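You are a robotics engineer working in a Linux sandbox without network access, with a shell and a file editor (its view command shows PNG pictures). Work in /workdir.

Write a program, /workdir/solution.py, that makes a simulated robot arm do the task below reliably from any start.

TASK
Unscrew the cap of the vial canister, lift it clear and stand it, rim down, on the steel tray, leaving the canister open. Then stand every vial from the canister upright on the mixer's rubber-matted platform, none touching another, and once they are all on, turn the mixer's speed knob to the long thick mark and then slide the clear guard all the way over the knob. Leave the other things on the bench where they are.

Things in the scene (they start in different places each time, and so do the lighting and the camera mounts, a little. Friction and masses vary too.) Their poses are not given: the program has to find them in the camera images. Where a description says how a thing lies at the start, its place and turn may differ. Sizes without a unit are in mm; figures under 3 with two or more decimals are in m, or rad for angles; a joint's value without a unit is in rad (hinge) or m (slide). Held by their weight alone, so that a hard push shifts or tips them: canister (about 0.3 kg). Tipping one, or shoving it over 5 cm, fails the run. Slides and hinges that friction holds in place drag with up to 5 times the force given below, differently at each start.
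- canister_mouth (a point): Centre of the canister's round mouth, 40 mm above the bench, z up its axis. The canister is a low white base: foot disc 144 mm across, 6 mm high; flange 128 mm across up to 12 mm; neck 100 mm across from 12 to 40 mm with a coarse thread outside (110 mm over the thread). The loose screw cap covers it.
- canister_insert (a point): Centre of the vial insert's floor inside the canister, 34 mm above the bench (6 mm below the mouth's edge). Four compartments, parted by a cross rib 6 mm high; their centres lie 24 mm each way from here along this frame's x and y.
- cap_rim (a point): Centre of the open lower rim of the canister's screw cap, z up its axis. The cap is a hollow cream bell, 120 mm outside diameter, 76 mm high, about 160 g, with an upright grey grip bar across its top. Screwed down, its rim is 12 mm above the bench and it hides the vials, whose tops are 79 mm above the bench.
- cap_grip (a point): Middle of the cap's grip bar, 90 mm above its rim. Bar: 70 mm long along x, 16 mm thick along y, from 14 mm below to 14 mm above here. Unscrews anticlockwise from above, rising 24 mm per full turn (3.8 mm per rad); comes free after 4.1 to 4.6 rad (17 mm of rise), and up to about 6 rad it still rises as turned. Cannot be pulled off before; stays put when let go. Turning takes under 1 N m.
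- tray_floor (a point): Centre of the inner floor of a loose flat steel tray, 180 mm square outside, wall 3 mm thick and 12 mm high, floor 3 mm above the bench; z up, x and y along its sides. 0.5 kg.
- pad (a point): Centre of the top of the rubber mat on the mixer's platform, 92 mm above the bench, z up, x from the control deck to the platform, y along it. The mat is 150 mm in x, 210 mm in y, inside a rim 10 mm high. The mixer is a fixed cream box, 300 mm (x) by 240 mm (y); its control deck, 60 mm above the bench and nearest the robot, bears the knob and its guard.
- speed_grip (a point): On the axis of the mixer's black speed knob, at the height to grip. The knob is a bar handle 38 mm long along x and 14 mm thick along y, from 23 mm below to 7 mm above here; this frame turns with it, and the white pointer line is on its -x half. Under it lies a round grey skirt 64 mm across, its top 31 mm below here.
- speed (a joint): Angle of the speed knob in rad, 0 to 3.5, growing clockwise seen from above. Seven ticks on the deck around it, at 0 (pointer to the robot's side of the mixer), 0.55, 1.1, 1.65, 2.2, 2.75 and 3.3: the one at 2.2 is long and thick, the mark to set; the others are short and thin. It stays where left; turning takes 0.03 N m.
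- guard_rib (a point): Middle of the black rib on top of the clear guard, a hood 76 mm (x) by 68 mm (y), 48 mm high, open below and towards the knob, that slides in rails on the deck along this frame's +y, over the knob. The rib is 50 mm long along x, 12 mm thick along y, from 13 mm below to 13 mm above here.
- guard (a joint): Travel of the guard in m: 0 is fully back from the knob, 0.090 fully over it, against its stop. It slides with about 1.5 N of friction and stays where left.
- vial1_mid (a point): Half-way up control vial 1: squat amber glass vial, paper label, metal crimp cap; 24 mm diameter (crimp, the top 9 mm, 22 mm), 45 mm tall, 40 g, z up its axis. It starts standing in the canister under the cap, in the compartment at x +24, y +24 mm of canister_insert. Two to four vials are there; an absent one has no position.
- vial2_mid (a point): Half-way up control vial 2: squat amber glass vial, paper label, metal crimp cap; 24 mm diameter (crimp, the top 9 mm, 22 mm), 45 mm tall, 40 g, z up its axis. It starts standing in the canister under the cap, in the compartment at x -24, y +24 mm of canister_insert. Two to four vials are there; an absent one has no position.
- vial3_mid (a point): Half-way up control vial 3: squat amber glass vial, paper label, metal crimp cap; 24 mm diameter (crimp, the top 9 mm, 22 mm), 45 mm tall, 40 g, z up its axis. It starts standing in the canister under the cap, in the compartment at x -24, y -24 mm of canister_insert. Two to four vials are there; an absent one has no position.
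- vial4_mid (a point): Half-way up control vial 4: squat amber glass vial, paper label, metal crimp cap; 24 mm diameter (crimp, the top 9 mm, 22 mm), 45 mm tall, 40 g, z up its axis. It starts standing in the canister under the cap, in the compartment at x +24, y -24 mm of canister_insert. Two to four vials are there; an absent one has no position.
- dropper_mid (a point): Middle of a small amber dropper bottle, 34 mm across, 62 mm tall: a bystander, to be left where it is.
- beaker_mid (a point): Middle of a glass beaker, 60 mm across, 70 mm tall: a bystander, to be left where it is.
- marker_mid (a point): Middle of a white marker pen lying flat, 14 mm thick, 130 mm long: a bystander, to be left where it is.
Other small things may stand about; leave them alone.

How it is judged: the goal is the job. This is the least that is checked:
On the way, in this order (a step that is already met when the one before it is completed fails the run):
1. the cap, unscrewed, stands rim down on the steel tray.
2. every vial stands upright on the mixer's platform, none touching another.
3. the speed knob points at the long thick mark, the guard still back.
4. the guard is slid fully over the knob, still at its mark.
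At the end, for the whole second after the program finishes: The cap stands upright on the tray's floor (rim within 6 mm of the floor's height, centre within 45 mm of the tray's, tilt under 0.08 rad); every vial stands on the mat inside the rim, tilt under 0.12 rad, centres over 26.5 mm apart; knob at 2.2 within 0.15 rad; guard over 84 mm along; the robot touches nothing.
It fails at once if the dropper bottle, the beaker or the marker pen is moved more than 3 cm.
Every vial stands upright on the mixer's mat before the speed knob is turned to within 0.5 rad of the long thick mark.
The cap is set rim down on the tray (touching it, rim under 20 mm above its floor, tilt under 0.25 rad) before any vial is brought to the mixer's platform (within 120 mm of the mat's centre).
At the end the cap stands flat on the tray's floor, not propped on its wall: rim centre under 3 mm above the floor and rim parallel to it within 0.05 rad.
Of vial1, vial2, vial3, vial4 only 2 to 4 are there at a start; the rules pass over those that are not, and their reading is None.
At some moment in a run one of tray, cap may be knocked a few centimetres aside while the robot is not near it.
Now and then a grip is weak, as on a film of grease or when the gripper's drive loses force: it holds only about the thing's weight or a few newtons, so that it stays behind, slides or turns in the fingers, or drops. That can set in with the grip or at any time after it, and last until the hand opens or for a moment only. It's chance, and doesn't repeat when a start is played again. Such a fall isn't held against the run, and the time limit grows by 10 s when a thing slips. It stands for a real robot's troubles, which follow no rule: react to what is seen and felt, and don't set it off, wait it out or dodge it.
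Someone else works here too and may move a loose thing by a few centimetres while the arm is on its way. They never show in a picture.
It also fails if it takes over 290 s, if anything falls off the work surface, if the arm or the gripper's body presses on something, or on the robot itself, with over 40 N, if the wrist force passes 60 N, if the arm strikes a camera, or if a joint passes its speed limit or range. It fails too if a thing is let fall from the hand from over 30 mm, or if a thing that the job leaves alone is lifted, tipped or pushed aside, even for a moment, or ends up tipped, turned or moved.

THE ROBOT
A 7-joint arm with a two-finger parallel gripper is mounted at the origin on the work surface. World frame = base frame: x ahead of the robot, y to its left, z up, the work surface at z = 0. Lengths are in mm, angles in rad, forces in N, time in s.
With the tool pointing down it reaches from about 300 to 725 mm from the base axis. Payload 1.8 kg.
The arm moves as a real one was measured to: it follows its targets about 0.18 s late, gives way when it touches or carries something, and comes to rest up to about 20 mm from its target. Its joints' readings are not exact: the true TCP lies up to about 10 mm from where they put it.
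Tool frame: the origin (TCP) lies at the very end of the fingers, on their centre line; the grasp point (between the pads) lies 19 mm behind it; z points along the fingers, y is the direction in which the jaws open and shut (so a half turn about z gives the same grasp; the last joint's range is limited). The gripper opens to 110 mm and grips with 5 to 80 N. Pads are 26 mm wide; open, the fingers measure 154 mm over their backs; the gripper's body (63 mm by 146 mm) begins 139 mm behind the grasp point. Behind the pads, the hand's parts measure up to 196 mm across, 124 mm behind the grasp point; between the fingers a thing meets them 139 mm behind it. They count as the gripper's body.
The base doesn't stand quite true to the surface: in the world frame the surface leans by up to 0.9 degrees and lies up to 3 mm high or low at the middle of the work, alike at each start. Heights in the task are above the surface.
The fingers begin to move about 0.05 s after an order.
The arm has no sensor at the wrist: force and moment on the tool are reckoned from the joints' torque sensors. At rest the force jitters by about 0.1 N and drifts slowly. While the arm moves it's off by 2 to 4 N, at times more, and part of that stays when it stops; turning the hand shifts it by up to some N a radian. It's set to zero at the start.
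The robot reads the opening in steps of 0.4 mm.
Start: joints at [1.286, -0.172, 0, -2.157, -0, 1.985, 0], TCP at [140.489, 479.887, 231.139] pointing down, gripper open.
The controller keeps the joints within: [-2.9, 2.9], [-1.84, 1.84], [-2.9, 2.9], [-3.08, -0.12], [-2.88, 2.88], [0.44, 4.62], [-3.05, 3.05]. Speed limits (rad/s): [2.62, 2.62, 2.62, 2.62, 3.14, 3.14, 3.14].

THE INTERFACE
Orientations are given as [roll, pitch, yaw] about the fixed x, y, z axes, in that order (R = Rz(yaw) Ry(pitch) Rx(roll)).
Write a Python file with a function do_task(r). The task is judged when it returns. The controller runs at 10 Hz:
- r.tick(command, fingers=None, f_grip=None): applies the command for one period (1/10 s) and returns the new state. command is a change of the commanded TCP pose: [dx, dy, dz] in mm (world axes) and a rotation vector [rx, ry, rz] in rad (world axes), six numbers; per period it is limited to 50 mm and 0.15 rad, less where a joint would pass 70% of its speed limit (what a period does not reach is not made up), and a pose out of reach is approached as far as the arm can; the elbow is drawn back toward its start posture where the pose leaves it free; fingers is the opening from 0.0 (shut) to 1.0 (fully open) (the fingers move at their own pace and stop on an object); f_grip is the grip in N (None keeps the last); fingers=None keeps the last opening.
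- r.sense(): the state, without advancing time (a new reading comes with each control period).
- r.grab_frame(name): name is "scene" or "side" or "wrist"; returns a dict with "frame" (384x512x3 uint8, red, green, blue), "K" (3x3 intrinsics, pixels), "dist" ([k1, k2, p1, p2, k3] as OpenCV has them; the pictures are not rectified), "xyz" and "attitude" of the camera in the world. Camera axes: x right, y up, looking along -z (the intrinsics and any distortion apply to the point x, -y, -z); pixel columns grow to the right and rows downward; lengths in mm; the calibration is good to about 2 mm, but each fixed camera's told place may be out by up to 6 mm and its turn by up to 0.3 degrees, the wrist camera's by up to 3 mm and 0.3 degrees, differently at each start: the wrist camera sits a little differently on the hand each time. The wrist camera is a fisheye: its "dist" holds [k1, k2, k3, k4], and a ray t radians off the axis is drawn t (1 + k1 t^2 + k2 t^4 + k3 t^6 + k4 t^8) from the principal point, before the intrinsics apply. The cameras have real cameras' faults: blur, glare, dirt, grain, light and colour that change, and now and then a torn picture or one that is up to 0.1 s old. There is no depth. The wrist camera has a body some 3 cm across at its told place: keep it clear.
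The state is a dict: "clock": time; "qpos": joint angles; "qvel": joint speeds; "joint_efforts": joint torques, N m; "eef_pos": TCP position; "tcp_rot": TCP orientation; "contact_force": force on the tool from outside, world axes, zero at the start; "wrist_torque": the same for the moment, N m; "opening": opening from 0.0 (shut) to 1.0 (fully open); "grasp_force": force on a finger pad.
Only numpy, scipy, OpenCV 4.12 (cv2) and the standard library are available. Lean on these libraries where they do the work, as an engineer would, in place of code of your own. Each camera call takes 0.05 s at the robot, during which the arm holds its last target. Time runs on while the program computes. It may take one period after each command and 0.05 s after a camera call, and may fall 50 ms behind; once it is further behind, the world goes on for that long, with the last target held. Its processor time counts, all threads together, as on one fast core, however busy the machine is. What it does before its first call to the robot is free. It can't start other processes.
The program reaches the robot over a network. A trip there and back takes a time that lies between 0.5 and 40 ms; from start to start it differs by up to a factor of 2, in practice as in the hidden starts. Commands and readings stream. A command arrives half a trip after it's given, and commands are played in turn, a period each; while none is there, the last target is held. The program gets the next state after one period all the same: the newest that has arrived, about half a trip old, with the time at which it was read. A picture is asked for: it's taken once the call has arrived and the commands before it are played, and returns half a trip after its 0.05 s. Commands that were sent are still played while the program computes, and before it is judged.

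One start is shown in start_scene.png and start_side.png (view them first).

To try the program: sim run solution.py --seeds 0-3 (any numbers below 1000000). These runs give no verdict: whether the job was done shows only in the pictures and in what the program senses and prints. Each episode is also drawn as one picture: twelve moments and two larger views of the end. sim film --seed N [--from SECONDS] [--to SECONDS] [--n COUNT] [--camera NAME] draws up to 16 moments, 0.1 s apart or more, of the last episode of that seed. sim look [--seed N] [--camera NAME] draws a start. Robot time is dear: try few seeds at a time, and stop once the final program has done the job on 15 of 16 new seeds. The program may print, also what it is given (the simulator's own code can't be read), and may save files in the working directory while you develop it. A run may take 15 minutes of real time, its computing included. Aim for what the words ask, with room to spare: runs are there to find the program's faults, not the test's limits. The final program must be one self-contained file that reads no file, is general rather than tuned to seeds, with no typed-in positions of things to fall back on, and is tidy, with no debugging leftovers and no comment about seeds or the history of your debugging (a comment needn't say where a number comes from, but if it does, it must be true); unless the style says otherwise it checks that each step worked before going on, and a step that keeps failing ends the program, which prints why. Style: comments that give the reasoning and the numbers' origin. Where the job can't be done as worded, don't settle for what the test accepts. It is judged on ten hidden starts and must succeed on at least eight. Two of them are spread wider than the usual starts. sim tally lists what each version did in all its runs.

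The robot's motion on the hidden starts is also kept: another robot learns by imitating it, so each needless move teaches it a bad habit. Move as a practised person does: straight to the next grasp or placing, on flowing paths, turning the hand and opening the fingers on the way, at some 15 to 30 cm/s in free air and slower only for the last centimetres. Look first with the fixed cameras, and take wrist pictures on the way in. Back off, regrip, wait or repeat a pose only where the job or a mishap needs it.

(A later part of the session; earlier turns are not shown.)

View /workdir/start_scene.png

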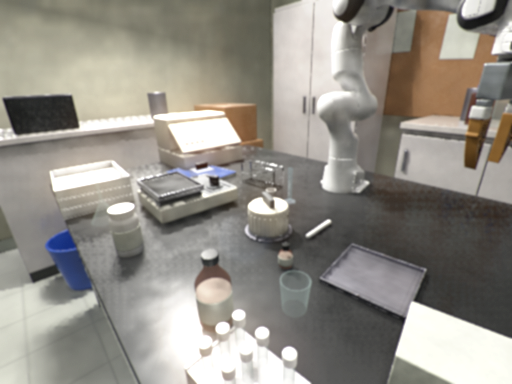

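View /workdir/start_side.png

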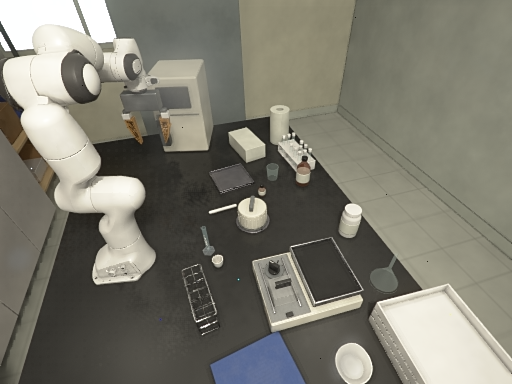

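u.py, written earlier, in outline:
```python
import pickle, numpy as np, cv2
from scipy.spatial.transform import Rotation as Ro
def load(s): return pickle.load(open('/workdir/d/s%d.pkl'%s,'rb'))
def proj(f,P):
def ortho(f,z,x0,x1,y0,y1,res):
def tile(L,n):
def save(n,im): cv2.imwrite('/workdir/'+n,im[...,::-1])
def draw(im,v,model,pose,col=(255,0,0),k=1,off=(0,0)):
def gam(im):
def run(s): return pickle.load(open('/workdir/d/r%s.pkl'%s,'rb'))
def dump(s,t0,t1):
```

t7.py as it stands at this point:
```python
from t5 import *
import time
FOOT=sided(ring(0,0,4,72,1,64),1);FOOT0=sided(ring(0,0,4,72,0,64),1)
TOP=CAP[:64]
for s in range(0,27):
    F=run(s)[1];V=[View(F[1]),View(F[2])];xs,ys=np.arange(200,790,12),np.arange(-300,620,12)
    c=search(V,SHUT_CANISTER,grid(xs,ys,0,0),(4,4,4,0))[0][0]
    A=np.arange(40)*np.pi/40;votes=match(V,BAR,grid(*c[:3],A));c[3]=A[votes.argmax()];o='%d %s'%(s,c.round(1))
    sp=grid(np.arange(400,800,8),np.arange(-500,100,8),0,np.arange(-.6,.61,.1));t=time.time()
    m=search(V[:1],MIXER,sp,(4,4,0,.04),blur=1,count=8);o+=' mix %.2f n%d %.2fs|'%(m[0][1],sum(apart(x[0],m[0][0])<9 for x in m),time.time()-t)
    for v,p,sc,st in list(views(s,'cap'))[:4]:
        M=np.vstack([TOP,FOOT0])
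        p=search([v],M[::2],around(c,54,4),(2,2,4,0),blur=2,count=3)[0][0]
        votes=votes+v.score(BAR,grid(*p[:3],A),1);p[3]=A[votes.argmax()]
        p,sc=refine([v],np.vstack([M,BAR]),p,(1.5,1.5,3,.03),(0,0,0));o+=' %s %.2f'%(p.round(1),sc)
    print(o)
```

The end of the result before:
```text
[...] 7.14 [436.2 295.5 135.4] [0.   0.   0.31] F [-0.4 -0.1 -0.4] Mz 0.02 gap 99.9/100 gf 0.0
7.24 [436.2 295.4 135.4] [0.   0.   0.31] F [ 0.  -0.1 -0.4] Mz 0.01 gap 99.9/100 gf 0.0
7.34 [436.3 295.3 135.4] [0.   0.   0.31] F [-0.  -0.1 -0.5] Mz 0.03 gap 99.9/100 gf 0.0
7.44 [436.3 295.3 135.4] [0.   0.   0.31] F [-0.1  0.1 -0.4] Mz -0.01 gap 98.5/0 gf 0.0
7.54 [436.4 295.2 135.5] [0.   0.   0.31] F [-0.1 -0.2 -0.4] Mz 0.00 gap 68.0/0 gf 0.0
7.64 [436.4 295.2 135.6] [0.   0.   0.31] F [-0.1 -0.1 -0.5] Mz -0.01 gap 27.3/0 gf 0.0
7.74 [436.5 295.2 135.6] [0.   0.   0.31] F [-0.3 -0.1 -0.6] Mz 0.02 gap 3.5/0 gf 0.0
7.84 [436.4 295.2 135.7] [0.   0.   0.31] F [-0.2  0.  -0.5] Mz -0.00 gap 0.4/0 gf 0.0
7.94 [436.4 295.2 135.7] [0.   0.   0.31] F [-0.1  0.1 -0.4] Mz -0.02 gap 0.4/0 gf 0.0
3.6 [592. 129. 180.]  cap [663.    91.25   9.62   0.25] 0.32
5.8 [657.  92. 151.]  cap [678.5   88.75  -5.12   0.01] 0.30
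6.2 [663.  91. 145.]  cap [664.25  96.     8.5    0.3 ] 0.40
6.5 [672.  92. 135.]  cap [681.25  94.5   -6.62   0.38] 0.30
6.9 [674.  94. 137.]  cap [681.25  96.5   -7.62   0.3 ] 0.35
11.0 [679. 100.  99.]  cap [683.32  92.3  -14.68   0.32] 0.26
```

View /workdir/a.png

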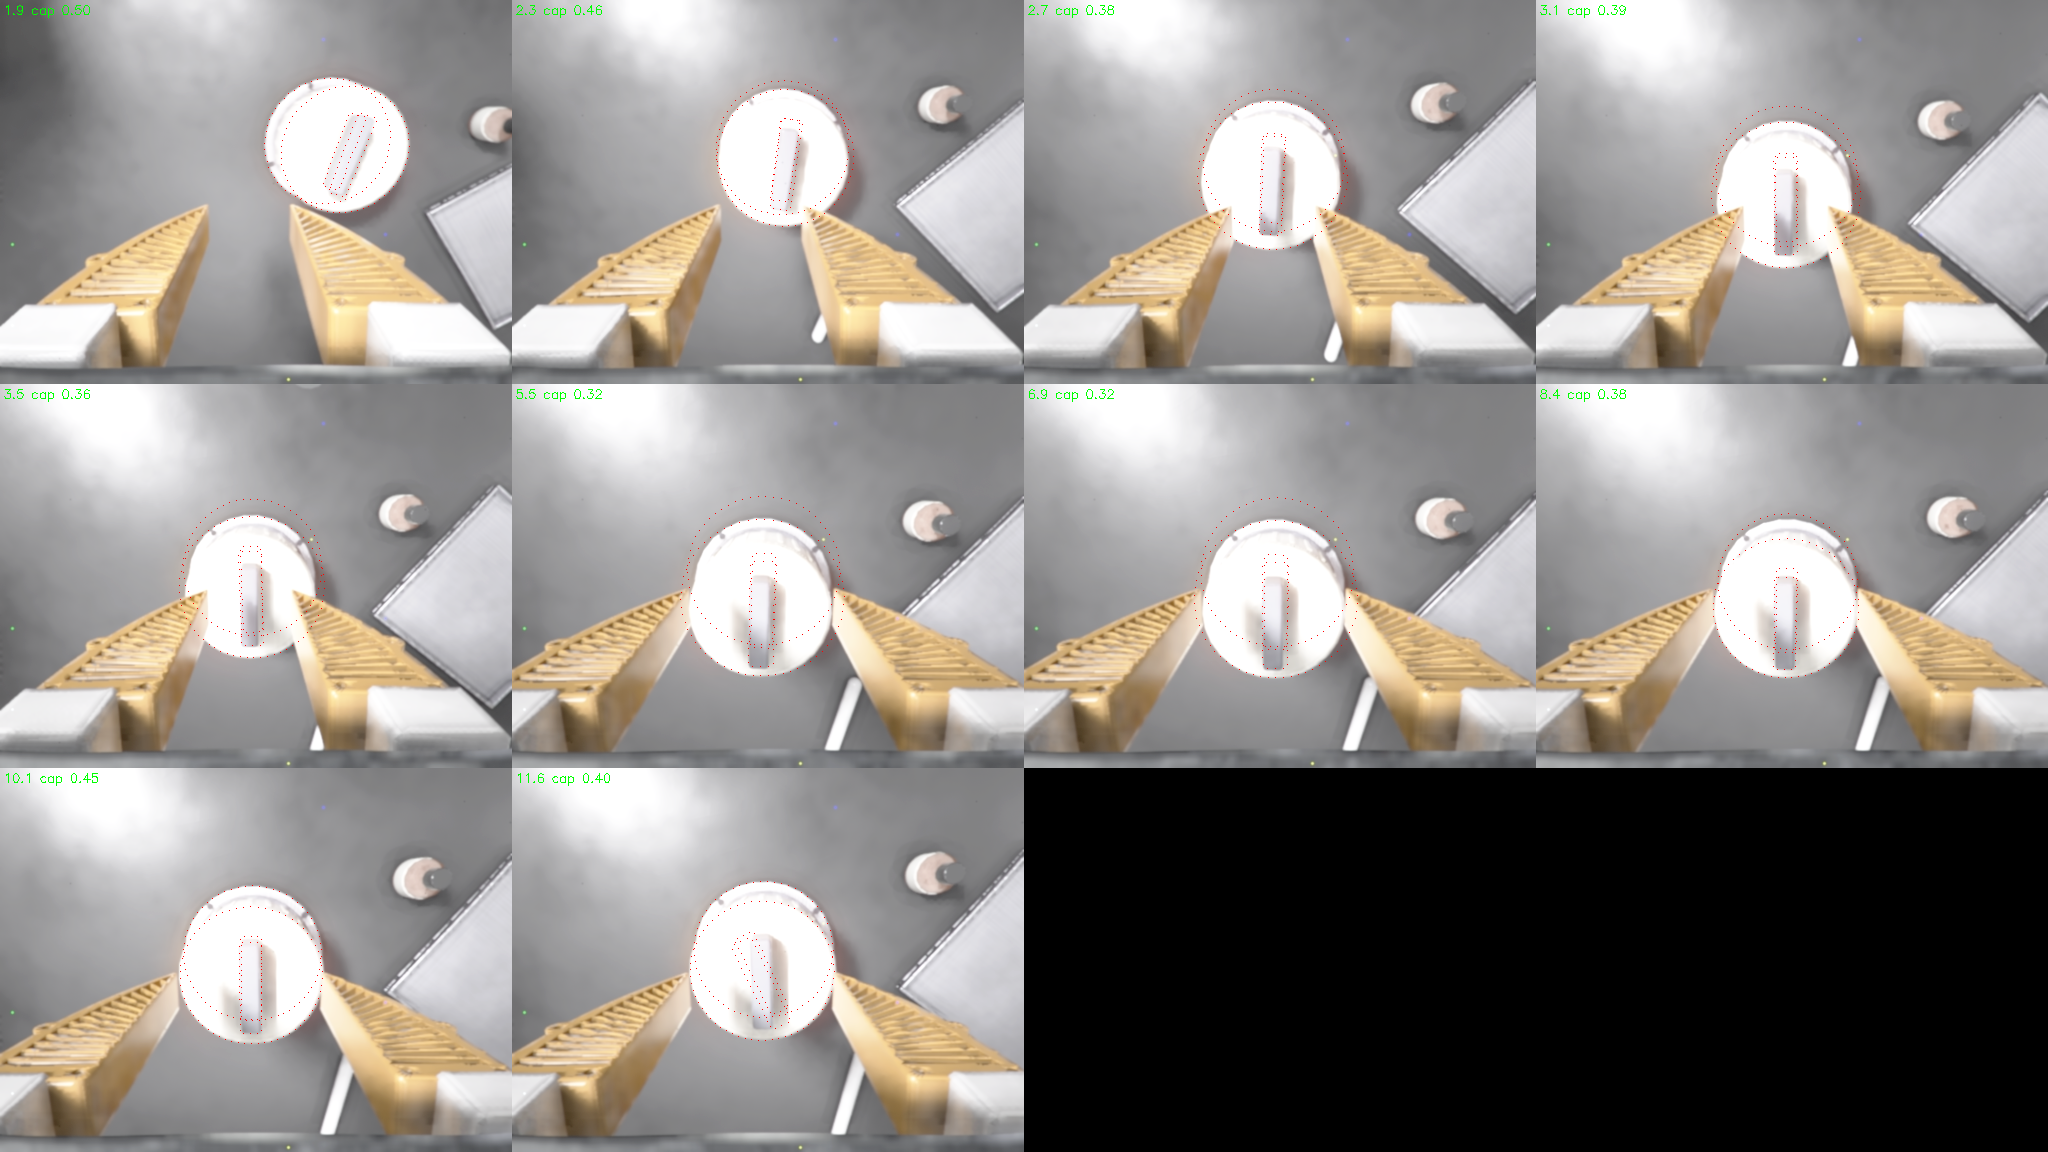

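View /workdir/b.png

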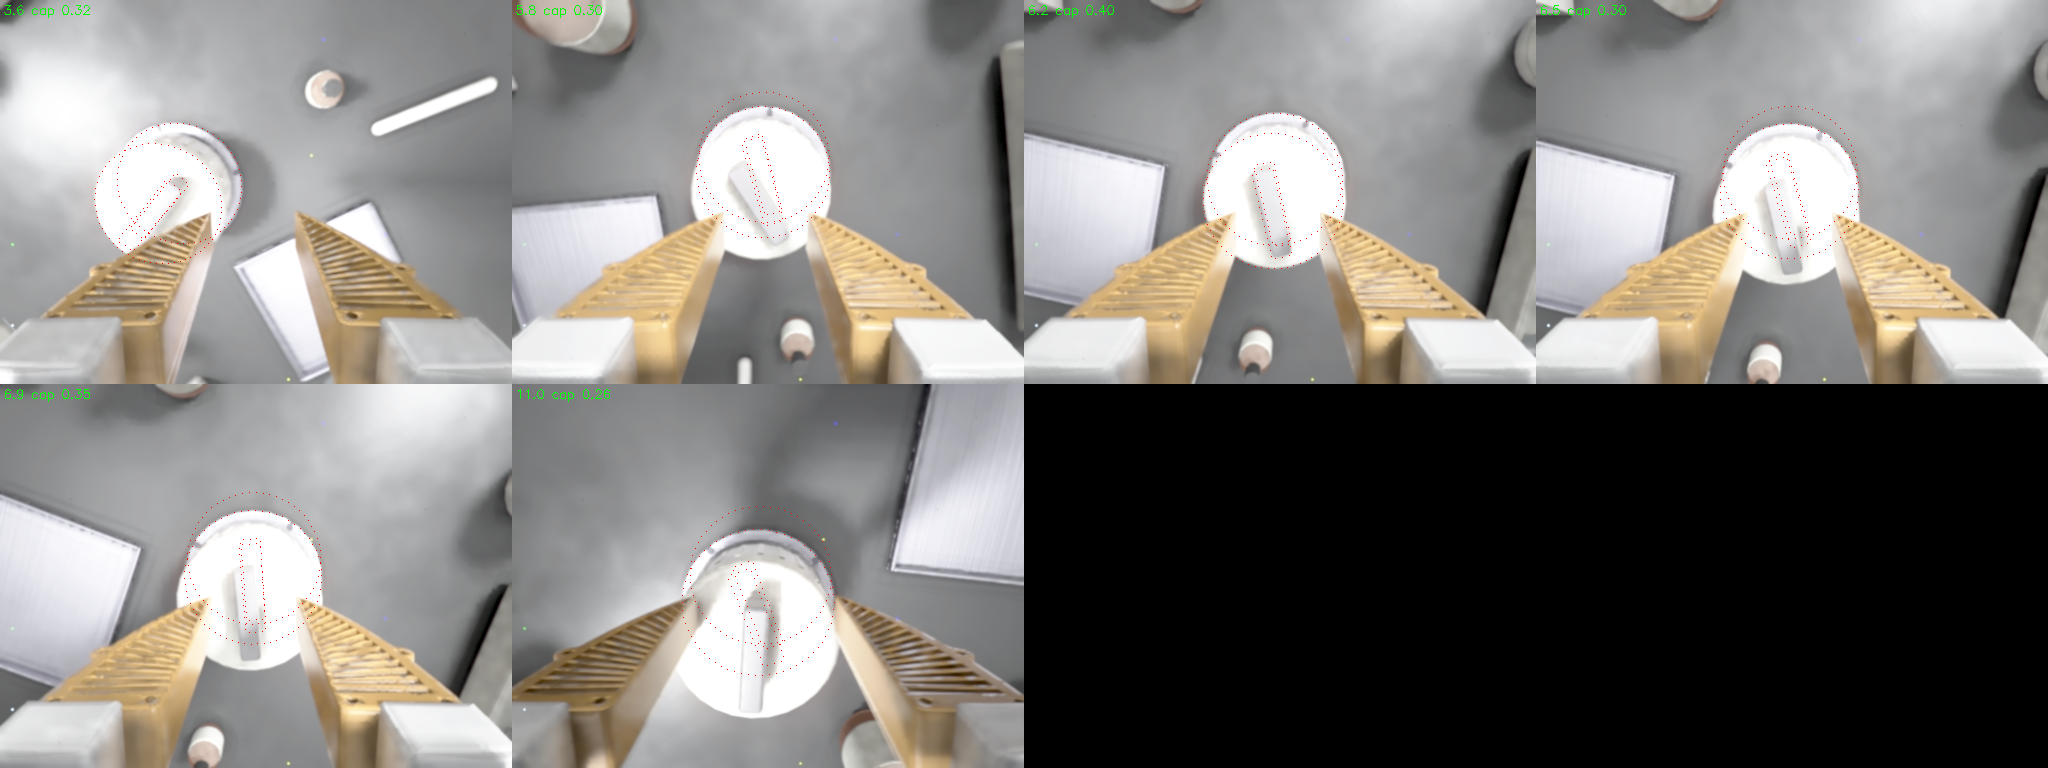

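```bash
cd /workdir; ls d/r*.pkl | tr '\n' ' '; cat > o.py <<'E'
from u import *
import time
def prog(extra=''):
    G={'note':lambda *a:None}; exec(open('src.py').read()+'\n'+extra,G); return G
class Fake:
    def __init__(s,f): s.f=f
    def sense(s): return s.f['s']
    def grab_frame(s,n): return s.f
def job(G,s):
    log,fr,fits=run(s); r=Fake(fr[0]); j=G['Job'](r); j.calibrate()
    def view(i):
        r.f=fr[i]; j.arm.state=fr[i]['s']; j.arm.goal[3]=fr[i]['s']['tcp_rot'][2]; return j.wrist_view()
    return j,view,log,fr,fits
E
python -c "
from u import *
dump(23,0,6)" | cut -c1-70
python - <<'E'
from u import *
for s in range(28):
    try: log,fr,fits=run(s)
    except: continue
    print(s,[ (round(fr[k]['s']['clock'],1),*p[:3].round(0).tolist(),round(sc,2)) for n,k,x,m,p,sc in fits if n=='cap'])
E
```

```text
d/r0.pkl d/r1.pkl d/r10.pkl d/r11.pkl d/r12.pkl d/r13.pkl d/r14.pkl d/r15.pkl d/r16.pkl d/r17.pkl d/r18.pkl d/r19.pkl d/r2.pkl d/r20.pkl d/r21.pkl d/r22.pkl d/r23.pkl d/r24.pkl d/r25.pkl d/r26.pkl d/r27.pkl d/r3.pkl d/r4.pkl d/r5.pkl d/r6.pkl d/r7.pkl d/r8.pkl d/r9.pkl d/rd10.pkl d/rd11.pkl d/rd12.pkl d/rd14.pkl d/rd20.pkl d/rd3.pkl d/rd4.pkl d/rd5.pkl d/rd6.pkl d/rd7.pkl d/rd8.pkl d/rd9.pkl 0.69 [140.5 480.  229.9] [-0.    0.    1.29] F [-0.   0.  -0.1] Mz -0.
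0.79 [140.6 479.9 229.9] [0.   0.   1.29] F [-0.2  0.2 -0. ] Mz -0.02 
0.89 [142.7 479.  229.6] [0.   0.   1.26] F [-2.6  0.6  0. ] Mz 0.07 g
0.99 [149.5 475.5 228.1] [0.   0.01 1.2 ] F [-1.9  1.3  0.7] Mz -0.04 
1.09 [162.  467.9 225.2] [0.   0.01 1.11] F [-2.4  0.4 -0.5] Mz 0.19 g
1.19 [179.1 456.2 222.3] [0.   0.02 0.99] F [-1.1  1.2 -0.2] Mz -0.02 
1.29 [198.3 441.7 220.3] [-0.    0.02  0.86] F [ 0.1  0.9 -0.4] Mz -0.
1.39 [217.5 426.6 219.2] [-0.    0.03  0.72] F [-0.1 -1.1 -0.5] Mz 0.1
1.49 [235.8 412.1 218.5] [-0.    0.02  0.58] F [ 0.2 -1.7  0.3] Mz 0.1
1.59 [253.1 398.1 217.8] [-0.    0.02  0.45] F [-1.5 -2.  -0.5] Mz 0.3
1.69 [270.  384.3 216.8] [-0.    0.01  0.31] F [-2.2 -1.3  0.7] Mz 0.4
1.79 [286.8 370.6 215.4] [-0.    0.01  0.17] F [-1.9 -2.7 -0.4] Mz 0.3
1.89 [303.8 356.9 213.6] [0.   0.01 0.04] F [-2.3 -2.5 -0. ] Mz 0.40 g
1.99 [320.7 343.  212. ] [ 0.   0.  -0.1] F [-3.  -2.8 -1. ] Mz 0.41 g
2.09 [337.  328.7 211. ] [ 0.01  0.   -0.24] F [-2.4 -2.8  0.4] Mz 0.2
2.19 [352.9 314.3 210.5] [ 0.01  0.   -0.37] F [-4.3 -3.4  0.2] Mz 0.4
2.29 [368.4 300.  208.8] [ 0.01  0.   -0.51] F [-3.6 -2.4  0.2] Mz 0.3
2.39 [383.4 285.4 205.5] [ 0.02  0.01 -0.64] F [-4.9 -3.8  0.4] Mz 0.2
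2.49 [398.6 271.2 202.1] [ 0.01  0.01 -0.78] F [-4.4 -2.1 -1. ] Mz 0.2
2.59 [414.7 257.6 199.3] [ 0.01  0.01 -0.92] F [-5.6 -2.9  0.4] Mz 0.1
2.69 [431.7 244.3 197.2] [ 0.01  0.   -1.05] F [-5.6 -3.   0.5] Mz -0.
2.79 [449.2 230.9 195.3] [ 0.01  0.   -1.19] F [-6.1 -2.  -1.3] Mz -0.
2.89 [467.2 217.5 193.5] [ 0.01 -0.   -1.32] F [-6.6 -2.3 -0.5] Mz -0.
2.99 [485.5 203.7 191.7] [ 0.01 -0.01 -1.46] F [-6.6 -0.8 -0.4] Mz -0.
3.09 [503.6 190.3 189.8] [ 0.01 -0.01 -1.6 ] F [-5.2 -2.   1. ] Mz -0.
3.19 [521.8 177.7 187.8] [ 0.02 -0.01 -1.73] F [-7.3 -1.3  0.7] Mz -0.
3.29 [540.2 165.4 185.8] [ 0.02 -0.   -1.87] F [-7.5 -1.6 -0.2] Mz -0.
3.39 [559.2 153.  183.7] [ 0.02  0.01 -2.01] F [-6.7  0.4  0.9] Mz -0.
3.49 [578.  140.4 181.6] [ 0.02  0.01 -2.14] F [-7.3  0.7  0.7] Mz -0.
3.67 [608.4 117.  177.9] [ 0.01  0.01 -2.37] F [-6.7  0.2 -0.1] Mz -0.
3.77 [619.6 109.  175.4] [ 0.01  0.01 -2.44] F [-7.   1.4 -0.2] Mz -0.
3.88 [628.9 103.3 173.8] [ 0.01  0.01 -2.49] F [-7.5  0.9  0.4] Mz -1.
3.98 [637.9  97.2 172.9] [ 0.01  0.   -2.5 ] F [-6.6  1.   0.3] Mz -0.
4.08 [644.9  93.6 171.7] [ 0.01 -0.   -2.46] F [-7.2  1.   2. ] Mz -0.
4.17 [649.   94.2 170. ] [ 0.   -0.   -2.36] F [-6.   0.5  0.6] Mz -0.
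4.28 [651.1  96.8 168.4] [-0.    0.   -2.24] F [-7.4  0.2  0.3] Mz -0.
4.38 [652.3  99.7 167.4] [-0.01  0.01 -2.1 ] F [-7.  -0.7 -0.3] Mz -0.
4.47 [653.2 101.  166.8] [-0.01  0.01 -1.97] F [-7.  -0.4  0. ] Mz -0.
4.58 [653.8 100.7 166.3] [-0.01  0.01 -1.83] F [-6.7 -0.3  1.3] Mz -0.
4.67 [654.1  99.7 165.7] [-0.01  0.01 -1.69] F [-7.4 -2.   0.8] Mz -0.
4.78 [654.2  98.3 164.9] [-0.    0.01 -1.55] F [-6.7 -2.5 -0.4] Mz -0.
4.88 [654.1  96.9 163.9] [-0.    0.01 -1.41] F [-6.1 -2.2  1.2] Mz -0.
4.97 [654.   95.6 162.7] [-0.01  0.01 -1.27] F [-6.1 -1.9  0.4] Mz -0.
5.08 [653.9  94.6 161.4] [-0.01  0.01 -1.13] F [-5.5 -2.8  0.8] Mz -0.
5.17 [653.8  93.8 160. ] [-0.01  0.01 -0.99] F [-4.4 -3.1  1.1] Mz -0.
5.28 [653.8  93.2 158.6] [-0.01  0.01 -0.85] F [-5.2 -2.3  0.6] Mz 0.2
5.38 [653.8  92.7 157.1] [-0.01  0.01 -0.71] F [-4.7 -3.5  0.2] Mz 0.1
5.47 [653.9  92.2 155.6] [-0.01  0.01 -0.57] F [-3.6 -3.4 -0. ] Mz 0.1
5.58 [654.3  91.8 154.2] [-0.01  0.02 -0.43] F [-3.5 -2.2  0.2] Mz 0.3
5.67 [655.5  91.6 152.6] [-0.01  0.01 -0.29] F [-3.9 -3.2  0.3] Mz 0.4
5.86 [658.1  91.5 149.5] [-0.    0.01 -0.06] F [-2.1 -1.7  0.2] Mz 0.3
5.96 [659.2  91.1 148.2] [0.   0.01 0.01] F [-2.1 -2.4  0.5] Mz 0.35 g
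0 [(2.4, 534.0, 200.0, 14.0, 0.46), (2.8, 536.0, 196.0, 9.0, 0.55), (3.2, 536.0, 197.0, 7.0, 0.55), (3.5, 536.0, 197.0, 6.0, 0.56)]
1 [(1.6, 373.0, 367.0, 8.0, 0.65), (2.0, 373.0, 368.0, 5.0, 0.65), (2.4, 373.0, 369.0, 4.0, 0.58)]
2 [(3.4, 489.0, 78.0, 5.0, 0.47), (3.8, 490.0, 79.0, 4.0, 0.55), (4.2, 490.0, 80.0, 2.0, 0.56)]
3 [(1.8, 461.0, 447.0, 5.0, 0.61), (2.2, 461.0, 447.0, 5.0, 0.53), (2.6, 462.0, 452.0, 13.0, 0.52), (3.0, 458.0, 448.0, 4.0, 0.54), (3.3, 458.0, 448.0, 4.0, 0.38)]
4 [(3.5, 602.0, -10.0, 8.0, 0.32), (3.9, 619.0, -10.0, 20.0, 0.47), (4.2, 617.0, -12.0, 25.0, 0.42), (4.6, 621.0, -9.0, 16.0, 0.46), (5.0, 622.0, -8.0, 14.0, 0.48)]
5 [(2.3, 465.0, 300.0, 12.0, 0.82), (2.6, 466.0, 301.0, 6.0, 0.65), (3.0, 465.0, 302.0, 2.0, 0.65), (3.4, 465.0, 302.0, 1.0, 0.64)]
6 [(2.7, 609.0, 180.0, 14.0, 0.59), (3.1, 610.0, 181.0, 6.0, 0.52), (3.4, 610.0, 182.0, 2.0, 0.51)]
7 [(3.0, 558.0, 285.0, -0.0, 0.45), (3.4, 557.0, 286.0, 1.0, 0.44), (3.8, 555.0, 287.0, 1.0, 0.51)]
8 [(2.4, 536.0, 210.0, 10.0, 0.48), (2.8, 536.0, 211.0, 6.0, 0.47), (3.2, 537.0, 214.0, 2.0, 0.57), (3.6, 537.0, 213.0, 4.0, 0.51)]
9 [(2.8, 429.0, 250.0, 5.0, 0.52), (3.2, 429.0, 251.0, 4.0, 0.47), (3.6, 429.0, 252.0, 2.0, 0.47), (4.0, 429.0, 252.0, 2.0, 0.47)]
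10 [(3.2, 635.0, 9.0, 12.0, 0.47), (3.5, 637.0, 10.0, 8.0, 0.51), (3.9, 637.0, 11.0, 8.0, 0.51)]
11 [(3.4, 470.0, 122.0, 7.0, 0.57), (3.8, 471.0, 123.0, 6.0, 0.62), (4.1, 472.0, 124.0, 5.0, 0.64), (4.5, 472.0, 124.0, 5.0, 0.64), (11.2, 468.0, 125.0, 19.0, 0.55), (20.0, 489.0, 353.0, -10.0, 0.49)]
12 [(2.9, 396.0, 424.0, 5.0, 0.46), (3.3, 396.0, 425.0, 5.0, 0.55), (3.7, 393.0, 426.0, 4.0, 0.52), (10.1, 388.0, 425.0, 21.0, 0.62), (19.7, 531.0, 123.0, -5.0, 0.5)]
13 [(2.7, 351.0, 317.0, 5.0, 0.58), (3.1, 351.0, 318.0, 0.0, 0.55), (3.4, 351.0, 319.0, 0.0, 0.5)]
14 [(2.2, 496.0, 252.0, 14.0, 0.54), (2.7, 498.0, 253.0, 7.0, 0.38), (3.2, 499.0, 254.0, 4.0, 0.39), (3.7, 497.0, 255.0, 4.0, 0.44)]
15 [(2.5, 508.0, 156.0, 5.0, 0.56), (2.9, 509.0, 157.0, 4.0, 0.48), (3.2, 509.0, 159.0, 6.0, 0.55), (3.6, 508.0, 159.0, 4.0, 0.54)]
16 [(2.4, 373.0, 374.0, 10.0, 0.61), (2.8, 374.0, 373.0, 11.0, 0.55), (3.2, 375.0, 373.0, 11.0, 0.52)]
17 [(3.2, 624.0, 16.0, 10.0, 0.67), (3.6, 624.0, 18.0, 6.0, 0.68), (4.0, 624.0, 20.0, 2.0, 0.65), (9.3, 620.0, 20.0, 6.0, 0.54), (15.7, 623.0, 17.0, 15.0, 0.55), (22.2, 624.0, 15.0, 20.0, 0.53), (32.1, 427.0, 404.0, -9.0, 0.44)]
18 [(2.1, 525.0, 366.0, 5.0, 0.59), (2.5, 524.0, 366.0, 0.0, 0.55), (2.9, 523.0, 367.0, -1.0, 0.54)]
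19 [(1.8, 486.0, 448.0, 4.0, 0.53), (2.2, 484.0, 452.0, 4.0, 0.52), (2.6, 483.0, 452.0, 0.0, 0.58)]
20 [(1.7, 362.0, 306.0, 4.0, 0.55), (2.1, 363.0, 308.0, 7.0, 0.64), (2.5, 362.0, 309.0, 4.0, 0.65)]
21 [(3.5, 635.0, 47.0, 7.0, 0.41), (3.9, 635.0, 49.0, 5.0, 0.56), (4.3, 635.0, 49.0, 4.0, 0.6)]
22 [(2.3, 527.0, 308.0, 4.0, 0.59), (2.7, 527.0, 309.0, 6.0, 0.56), (3.1, 524.0, 309.0, 1.0, 0.56)]
23 [(3.6, 663.0, 91.0, 10.0, 0.32), (5.8, 678.0, 89.0, -5.0, 0.3), (6.2, 664.0, 96.0, 8.0, 0.4), (6.5, 681.0, 94.0, -7.0, 0.3), (6.9, 681.0, 96.0, -8.0, 0.35), (11.0, 683.0, 92.0, -15.0, 0.26), (14.7, 694.0, 86.0, 11.0, 0.1), (18.6, 688.0, 74.0, 17.0, 0.08), (20.1, 688.0, 74.0, 19.0, 0.07), (21.5, 692.0, 81.0, 11.0, 0.06), (23.0, 689.0, 75.0, 10.0, 0.07), (24.5, 689.0, 75.0, 11.0, 0.07), (26.0, 689.0, 75.0, 10.0, 0.07)]
24 [(1.9, 414.0, 288.0, 9.0, 0.5), (2.3, 422.0, 291.0, 28.0, 0.46), (2.7, 426.0, 290.0, 30.0, 0.38), (3.1, 430.0, 292.0, 38.0, 0.39), (3.5, 432.0, 293.0, 41.0, 0.36), (5.5, 437.0, 294.0, 41.0, 0.32), (6.9, 437.0, 294.0, 41.0, 0.32), (8.4, 421.0, 291.0, 15.0, 0.38), (10.1, 416.0, 289.0, 6.0, 0.45), (11.6, 416.0, 290.0, 6.0, 0.4), (13.6, 426.0, 299.0, 33.0, 0.31), (15.2, 429.0, 303.0, 38.0, 0.28), (16.7, 419.0, 293.0, 14.0, 0.3)]
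25 [(2.5, 520.0, 158.0, 10.0, 0.53), (2.9, 520.0, 159.0, 9.0, 0.63), (3.3, 520.0, 160.0, 7.0, 0.6), (8.6, 526.0, 158.0, 11.0, 0.52), (19.0, 431.0, 384.0, -8.0, 0.52)]
26 [(2.7, 564.0, 142.0, 9.0, 0.61), (3.1, 565.0, 144.0, 5.0, 0.6), (3.5, 566.0, 145.0, -0.0, 0.65), (3.8, 565.0, 145.0, 2.0, 0.67), (9.6, 562.0, 146.0, 11.0, 0.64), (19.5, 394.0, 234.0, -8.0, 0.51)]
27 [(2.8, 526.0, 327.0, 6.0, 0.49), (3.2, 526.0, 328.0, 6.0, 0.49), (3.5, 524.0, 329.0, 4.0, 0.5), (9.6, 521.0, 329.0, 16.0, 0.52), (19.0, 611.0, 168.0, -2.0, 0.29)]
```

```bash
cd /workdir; cat > t7.py <<'E'
from o import *
G=prog();globals().update({k:v for k,v in G.items() if k not in('note',)})
T={23:(664,95,4),24:(415.5,289.5,5),4:(621,-9,5)}
FAR=ring(87,58,1,64,side=-1);NEAR=ring(87,58,1,64,side=1)
for s in range(28):
    j,view,log,fr,fits=job(G,s)
    F=[(k,p) for n,k,x,m,p,sc in fits if n=='cap' and fr[k]['s']['clock']<7]
    t=np.r_[T.get(s,F[-1][1][:3]),F[-1][1][3]]
    for k,p in F[-3:]:
        v=view(k)
        M=np.vstack([FAR,NEAR[::3],foot(0),BAR])
        p,sc=refine([v],M,t,(1,1,2,.03))
        R=np.vstack([FAR,NEAR[::3],foot(0)])
        sp=around(t*[1,1,0,1],48,4,lifts=(0,7));ss=v.score(R[::2],sp,1)
        C=[refine([v],R[::2],q,(2,2,3,0),(1,0,0)) for q,_ in peaks(sp,ss,8,3)]
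        print(s,(p-t)[:3].round(0),np.array([v.score(m,p[None])[0] for m in (FAR,NEAR,foot(0),ring(4,72,1,64,side=1),BAR)]),' | '.join('%s %.2f %.2f'%((q-t)[:3].round(0),c,v.score(BAR,q[None])[0]) for q,c in C))
E
python t7.py
```

```text
0 [ 1. -0.  4.] [0.7  0.   0.   0.   0.44] [0. 0. 4.] 0.68 0.35 | [ 6.  4. 16.] 0.65 0.06 | [ 0. -0.  4.] 0.69 0.42
0 [0. 0. 1.] [0.58 0.76 0.   0.   0.55] [0. 0. 1.] 0.61 0.47 | [13.  4. -8.] 0.50 0.25 | [0. 0. 1.] 0.61 0.47
0 [0. 0. 0.] [0.53 0.78 0.95 0.96 0.59] [0. 0. 0.] 0.62 0.53 | [14.  4. -6.] 0.47 0.40 | [-0.  1. -0.] 0.62 0.33
1 [ 0. -1.  4.] [0.81 0.67 0.   0.   0.51] [ 0. -2.  4.] 0.81 0.49 | [ -2.  12. -10.] 0.41 0.14 | [ 0. -1.  6.] 0.80 0.50
1 [ 0. -1.  2.] [0.69 0.   0.   0.   0.66] [ 0. -1.  1.] 0.67 0.63 | [10.  0. 10.] 0.44 0.36 | [ 0. -1.  1.] 0.67 0.63
1 [0. 0. 0.] [0.6  0.81 0.69 0.7  0.53] [0. 0. 0.] 0.61 0.52 | [ 15.  -2. -10.] 0.45 0.04 | [0. 0. 0.] 0.61 0.52
2 [-2. -2.  2.] [0.49 0.76 0.8  0.82 0.38] [-2. -2.  4.] 0.58 0.38 | [-2. -2.  4.] 0.58 0.38 | [-2. -2.  4.] 0.58 0.38
2 [-1. -1.  3.] [0.58 0.78 0.72 0.76 0.51] [-1. -1.  3.] 0.64 0.50 | [-17.  -9.   0.] 0.37 0.21 | [-2. -1.  4.] 0.64 0.51
2 [-1. -0.  2.] [0.5  0.69 0.82 0.86 0.64] [-0.  0.  1.] 0.58 0.60 | [-0.  0.  1.] 0.58 0.60 | [-0.  0.  1.] 0.58 0.60
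3 [ 0. -0.  0.] [0.5  0.58 0.97 0.99 0.58] [ 2. -1.  0.] 0.56 0.20 | [ 10.  10. -12.] 0.46 0.25 | [ 2. -1.  0.] 0.56 0.19
3 [0. 0. 0.] [0.46 0.63 0.97 0.99 0.65] [ 1. -0. -0.] 0.60 0.19 | [ 12.  10. -18.] 0.43 0.20 | [ 1. -0. -1.] 0.60 0.19
3 [ 0.  0. -0.] [0.44 0.63 0.97 1.   0.62] [ 2. -2. -0.] 0.56 0.18 | [ 12.  11. -17.] 0.44 0.18 | [ 2. -2.  0.] 0.56 0.18
4 [6. 3. 0.] [0.35 0.39 0.95 0.96 0.66] [6. 2. 0.] 0.51 0.39 | [6. 2. 2.] 0.51 0.44 | [6. 2. 2.] 0.51 0.44
4 [6. 3. 0.] [0.43 0.42 0.93 0.94 0.69] [6. 3. 0.] 0.56 0.67 | [6. 3. 0.] 0.56 0.67 | [6. 3. 0.] 0.56 0.67
4 [ 6.  4. -0.] [0.48 0.34 0.98 0.99 0.69] [6. 3. 1.] 0.60 0.65 | [-8. -6. -6.] 0.39 0.15 | [6. 3. 1.] 0.60 0.65
5 [ 1. -1.  4.] [0.69 0.6  0.   0.   0.63] [ 1. -1.  4.] 0.69 0.63 | [ 1. -1.  4.] 0.69 0.63 | [  5. -12.  22.] 0.42 0.55
5 [ 1. -1.  2.] [0.51 0.75 0.77 0.83 0.8 ] [ 1. -2.  4.] 0.57 0.79 | [ 2. -8. 16.] 0.38 0.46 | [-4. 20. -1.] 0.29 -0.06
5 [ 0. -1.  2.] [0.49 0.67 0.83 0.86 0.82] [ 0. -1.  2.] 0.53 0.81 | [ 0. -1.  2.] 0.53 0.81 | [-4. 20.  0.] 0.28 -0.11
6 [-0. -1. 12.] [0.7  0.   0.   0.   0.46] [-1. -1. 13.] 0.71 0.41 | [-1. -1. 12.] 0.71 0.41 | [-1. -1. 12.] 0.71 0.41
6 [ 0. -1.  3.] [0.62 0.   0.   0.   0.41] [-0. -2.  3.] 0.65 0.21 | [ 8. -8.  5.] 0.46 0.13 | [-0. -2.  3.] 0.65 0.21
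6 [ 1. -0.  2.] [0.49 0.59 0.77 0.78 0.5 ] [-0. -1.  1.] 0.52 0.25 | [ 12. -12.  -5.] 0.44 0.05 | [ 1. -1.  4.] 0.52 0.48
7 [ 2. -3.  2.] [0.53 0.71 0.81 0.84 0.3 ] [ 0. -2.  4.] 0.67 0.13 | [ 1. -2.  3.] 0.67 0.17 | [-14. -13.   0.] 0.38 0.18
7 [ 2. -1.  2.] [0.55 0.77 0.79 0.85 0.24] [ 1. -1.  3.] 0.62 0.16 | [ -9. -16.   1.] 0.40 0.12 | [ 1. -1.  3.] 0.62 0.16
7 [-0. -1.  2.] [0.45 0.65 0.9  0.92 0.56] [ 1. -1.  2.] 0.59 0.26 | [ -6. -16.  -4.] 0.42 0.30 | [ 1. -1.  2.] 0.59 0.27
8 [ 0. -2.  4.] [0.59 0.6  0.   0.   0.4 ] [-1. -2.  0.] 0.65 0.14 | [  2. -16.  -3.] 0.51 0.17 | [-1. -2.  0.] 0.65 0.14
8 [ 0. -1.  1.] [0.46 0.59 1.   1.01 0.69] [-1. -2.  0.] 0.61 0.21 | [  4. -17. -11.] 0.45 -0.02 | [-1. -1. -1.] 0.61 0.26
8 [ 0. -0.  1.] [0.47 0.58 0.99 1.   0.59] [-1. -1.  0.] 0.62 0.24 | [  6. -16. -12.] 0.47 0.25 | [-1. -1.  0.] 0.62 0.24
9 [-0. -2.  4.] [0.58 0.67 0.74 0.76 0.35] [-0. -2.  4.] 0.62 0.34 | [ -8. -18.   2.] 0.45 0.17 | [-0. -2.  4.] 0.62 0.34
9 [-0. -1.  2.] [0.46 0.64 0.81 0.83 0.46] [ 0. -1.  2.] 0.56 0.38 | [ -7. -17.  -7.] 0.41 0.18 | [ 0. -1.  2.] 0.56 0.38
9 [-0. -1.  2.] [0.47 0.62 0.87 0.88 0.44] [-1. -0.  2.] 0.56 0.30 | [ -6. -16.  -6.] 0.42 0.18 | [-1. -0.  2.] 0.56 0.30
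10 [ 0. -2.  0.] [0.51 0.4  0.89 0.9  0.47] [ 1. -3.  0.] 0.63 0.32 | [ 1. -3.  0.] 0.63 0.30 | [ 1. -3.  0.] 0.63 0.30
10 [ 1. -0.  0.] [0.58 0.57 0.87 0.88 0.48] [ 0. -0.  2.] 0.62 0.47 | [ 0. -0.  1.] 0.62 0.48 | [-14. -10.  -2.] 0.38 0.10
10 [ 0.  0. -2.] [0.48 0.59 0.89 0.91 0.59] [ 0.  0. -1.] 0.58 0.52 | [-12. -12. -10.] 0.39 0.33 | [ 0.  0. -1.] 0.58 0.52
11 [-0. -0.  1.] [0.51 0.38 0.94 0.96 0.7 ] [-0. -2.  2.] 0.59 0.56 | [-16. -12.  -5.] 0.39 0.52 | [ 14.   6. -25.] 0.39 0.15
11 [ 0. -0.  0.] [0.46 0.33 1.01 1.03 0.87] [ 0. -1.  2.] 0.57 0.66 | [-14. -11. -12.] 0.42 0.56 | [ 0. -1.  2.] 0.57 0.66
11 [0. 0. 0.] [0.47 0.36 1.02 1.03 0.87] [ 0. -1.  2.] 0.58 0.64 | [-14. -10. -13.] 0.43 0.56 | [ 0. -1.  2.] 0.58 0.64
12 [ 3. -2.  0.] [0.55 0.58 0.93 0.97 0.24] [ 2. -2.  1.] 0.65 0.19 | [ -6. -16.  -3.] 0.53 0.29 | [ 2. -2.  1.] 0.64 0.19
12 [ 2. -1.  1.] [0.57 0.61 0.98 1.01 0.41] [ 2. -1.  1.] 0.69 0.36 | [ -6. -16.  -6.] 0.47 0.27 | [ 2. -1.  1.] 0.69 0.36
12 [0. 0. 0.] [0.48 0.53 0.99 1.01 0.47] [ 2. -0.  1.] 0.59 0.32 | [ -3. -16. -12.] 0.43 0.26 | [ 2. -0.  1.] 0.59 0.32
13 [ 0. -2.  5.] [0.75 0.   0.   0.   0.42] [ 0. -2.  5.] 0.73 0.41 | [ -0. -12.   7.] 0.52 0.29 | [ 0. -2.  4.] 0.73 0.41
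13 [ 0. -2.  2.] [0.56 0.72 0.74 0.76 0.54] [ 1. -2.  3.] 0.59 0.47 | [ -0. -18.  -2.] 0.51 0.28 | [ 1. -2.  3.] 0.59 0.46
13 [ 0. -1.  2.] [0.44 0.63 0.81 0.83 0.53] [ 0. -1.  2.] 0.51 0.53 | [  1. -18.  -7.] 0.46 0.19 | [ 0. 20. 13.] 0.28 -0.02
14 [ 1. -2.  6.] [0.54 0.46 0.   0.   0.16] [2. 0. 1.] 0.60 -0.11 | [  6. -15.  -4.] 0.50 -0.06 | [2. 0. 1.] 0.60 -0.11
14 [ 0. -2.  2.] [0.45 0.43 0.93 0.95 0.4 ] [ 2. -1.  2.] 0.60 0.01 | [  5. -16. -11.] 0.42 0.05 | [ 2. -1.  2.] 0.60 0.01
14 [ 0. -1.  2.] [0.46 0.5  0.95 0.96 0.43] [ 2. -0.  2.] 0.58 0.18 | [  8. -15. -10.] 0.44 0.24 | [ 2. -0.  2.] 0.58 0.18
15 [ 0. -2. -0.] [0.61 0.   0.   0.   0.39] [ 6.  0. 14.] 0.63 0.36 | [ 0. -2.  1.] 0.60 0.28 | [ 0. -2.  1.] 0.60 0.28
15 [0. 0. 0.] [0.46 0.56 0.   0.   0.7 ] [ 0. -2.  2.] 0.57 0.27 | [ 14.  -3. -12.] 0.50 -0.04 | [ 0. -2.  2.] 0.57 0.27
15 [-0.  0. -1.] [0.46 0.55 0.98 0.99 0.68] [ 0. -2.  0.] 0.56 -0.04 | [ 14.  -2. -12.] 0.47 -0.10 | [ 0. -2.  0.] 0.56 -0.04
16 [-2.  2. -2.] [0.72 0.   0.   0.   0.55] [-2.  2. -3.] 0.73 0.45 | [-2.  2. -3.] 0.73 0.45 | [-44. -22. -21.] 0.27 -0.18
16 [-1.  1. -2.] [0.61 0.51 0.   0.   0.56] [-1.  0. -1.] 0.64 0.53 | [  2. -10. -14.] 0.53 -0.02 | [-48. -44.  -4.] 0.25 0.17
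16 [-2.  3. -6.] [0.49 0.35 1.02 1.04 0.61] [-2.  3. -7.] 0.54 0.47 | [  4. -11. -18.] 0.49 -0.03 | [-2.  3. -8.] 0.54 0.46
17 [-0. -4.  8.] [0.69 0.   0.   0.   0.65] [-1. -4. 10.] 0.70 0.64 | [-8. -4. 23.] 0.69 0.24 | [-1. -4. 10.] 0.70 0.64
17 [-0. -2.  4.] [0.64 0.   0.   0.   0.73] [-0. -2.  4.] 0.63 0.70 | [ -1. -16.  -8.] 0.43 0.09 | [-0. -2.  4.] 0.63 0.70
17 [0. 0. 0.] [ 0.53  0.73  0.2  -0.22  0.81] [ 0. -2.  5.] 0.55 0.77 | [ 0. -2.  5.] 0.55 0.77 | [  2. -18.  -5.] 0.44 0.06
18 [ 2. -2.  3.] [0.71 0.62 0.84 0.84 0.51] [ 2. -2.  4.] 0.73 0.47 | [ 2. -2.  3.] 0.73 0.48 | [-5. 12. 21.] 0.43 0.22
18 [ 0. -1.  1.] [0.64 0.72 0.   0.   0.5 ] [ 0. -1.  2.] 0.64 0.49 | [ 8.  8. 26.] 0.45 0.06 | [ -5. -16. -26.] 0.29 0.10
18 [1. 0. 2.] [0.57 0.63 0.73 0.73 0.5 ] [0. 1. 0.] 0.57 0.37 | [15.  8. -9.] 0.43 0.05 | [0. 1. 1.] 0.57 0.45
19 [ 3. -4.  4.] [0.72 0.71 0.   0.   0.31] [ 3. -4.  4.] 0.72 0.24 | [ 3. -4.  4.] 0.72 0.24 | [ 3. -4.  4.] 0.72 0.24
19 [2. 0. 6.] [0.61 0.   0.   0.   0.45] [ 2. -2.  2.] 0.64 0.30 | [ 8.  4. 24.] 0.50 0.36 | [ 2. -2.  2.] 0.64 0.30
19 [2. 0. 4.] [0.49 0.54 0.93 0.93 0.72] [2. 0. 4.] 0.54 0.72 | [16.  1. -6.] 0.43 0.04 | [2. 0. 6.] 0.54 0.70
20 [ 0. -2.  1.] [0.68 0.59 0.77 0.78 0.47] [ 0. -3. -1.] 0.74 0.33 | [ 0. 12.  5.] 0.41 0.40 | [ 0. -3. -0.] 0.74 0.33
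20 [ 1. -0.  2.] [0.65 0.   0.   0.   0.65] [ 0. -2.  2.] 0.67 0.37 | [10. -1. 12.] 0.48 0.47 | [ 0. -2.  2.] 0.67 0.36
20 [0. 0. 0.] [0.53 0.73 0.   0.   0.77] [-0. -0. -0.] 0.56 0.67 | [14. -4. -9.] 0.51 0.02 | [-0. -0. -0.] 0.56 0.67
21 [-0. -3.  2.] [0.35 0.78 0.54 0.61 0.33] [ 0. -2.  2.] 0.43 0.30 | [32.  2. -1.] 0.32 -0.02 | [ 20.  -2. -31.] 0.37 -0.02
21 [-1. -1.  1.] [0.43 0.8  0.61 0.64 0.62] [-1. -2.  2.] 0.54 0.56 | [24.  8.  6.] 0.32 0.26 | [-1. -2.  2.] 0.54 0.56
21 [-1. -0.  1.] [0.47 0.79 0.71 0.74 0.71] [-0. -0.  1.] 0.55 0.69 | [-16.  -8.  -4.] 0.41 0.27 | [20.  8. -8.] 0.25 0.09
22 [ 3. -2.  2.] [0.7  0.76 0.88 0.89 0.42] [ 4. -2.  2.] 0.74 0.36 | [ 4. -2.  2.] 0.74 0.34 | [ 20. -26. -28.] 0.25 0.20
22 [ 3. -1.  4.] [0.73 0.68 0.   0.   0.38] [ 3. -0.  4.] 0.74 0.35 | [  8.  12. -10.] 0.52 0.21 | [ 3. -0.  5.] 0.74 0.35
22 [0. 0. 0.] [0.54 0.54 0.51 0.53 0.64] [2. 0. 4.] 0.61 0.04 | [12. 10. -8.] 0.51 0.02 | [2. 0. 4.] 0.61 0.04
23 [0. 1. 5.] [0.42 0.17 0.91 0.92 0.39] [ 2. -0.  7.] 0.51 0.10 | [16. -1. -6.] 0.48 -0.01 | [ 2. -0.  6.] 0.51 0.10
23 [0. 2. 4.] [0.41 0.1  0.68 0.74 0.28] [ 1. -0.  4.] 0.47 0.00 | [ 17.  -0. -11.] 0.45 0.02 | [2. 0. 6.] 0.48 0.03
23 [-1.  2.  2.] [0.4  0.14 0.69 0.74 0.41] [0. 0. 4.] 0.48 0.06 | [ 18.   2. -12.] 0.43 0.08 | [0. 0. 4.] 0.48 -0.02
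24 [ 0. -0.  0.] [0.42 0.36 1.09 1.1  0.4 ] [0. 0. 2.] 0.56 0.30 | [ 17.   4. -10.] 0.43 0.06 | [0. 0. 2.] 0.56 0.30
24 [-0.  0.  0.] [0.71 0.31 1.04 1.06 0.16] [0. 0. 0.] 0.74 0.13 | [ 18.   5. -13.] 0.39 -0.13 | [0. 0. 0.] 0.74 0.13
24 [0. 0. 0.] [0.64 0.34 1.07 1.08 0.27] [-0.  1. -0.] 0.70 0.08 | [ 18.   4. -16.] 0.35 -0.08 | [-0.  1. -0.] 0.70 0.08
25 [-0. -1.  4.] [0.67 0.   0.   0.   0.34] [ 0. -3.  1.] 0.71 0.29 | [ 0. -3.  1.] 0.71 0.29 | [ 0. -3.  1.] 0.71 0.29
25 [ 1. -0.  2.] [0.66 0.   0.   0.   0.57] [ 0. -1.  1.] 0.69 0.49 | [ 7. -6.  2.] 0.49 0.03 | [ 0. -1.  2.] 0.69 0.50
25 [ 0.  0. -0.] [0.51 0.53 0.79 0.8  0.69] [ 0. -1.  0.] 0.55 0.50 | [ 11. -10. -11.] 0.48 0.03 | [ 0. -1.  0.] 0.55 0.50
26 [ 0. -1.  4.] [0.63 0.67 0.   0.   0.54] [-0. -2.  4.] 0.63 0.51 | [ -2. -15.  -2.] 0.47 0.14 | [-0. -1.  4.] 0.63 0.50
26 [ 1. -1. -2.] [0.49 0.66 0.93 0.94 0.73] [ 0. -0. -2.] 0.59 0.71 | [  1. -18.  -6.] 0.43 0.14 | [ 0. -7. 10.] 0.37 0.63
26 [ 0. -0.  0.] [0.51 0.7  0.85 0.86 0.79] [ 0. -0.  1.] 0.55 0.76 | [  2. -16.  -5.] 0.41 0.44 | [ 0. -0.  1.] 0.55 0.76
27 [ 3. -2.  2.] [0.65 0.74 0.   0.   0.28] [ 2. -2.  5.] 0.68 0.16 | [ -6. -11.   9.] 0.49 0.27 | [ 2. -2.  5.] 0.68 0.16
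27 [ 2. -1.  2.] [0.62 0.63 0.99 1.   0.26] [ 2. -0.  2.] 0.64 0.25 | [ -2. -16.  -9.] 0.44 0.15 | [ 2. -0.  2.] 0.64 0.25
27 [ 0. -0.  0.] [0.42 0.49 0.99 1.   0.49] [2. 0. 1.] 0.58 0.13 | [  2. -16.  -8.] 0.44 0.30 | [2. 0. 0.] 0.58 0.13
```

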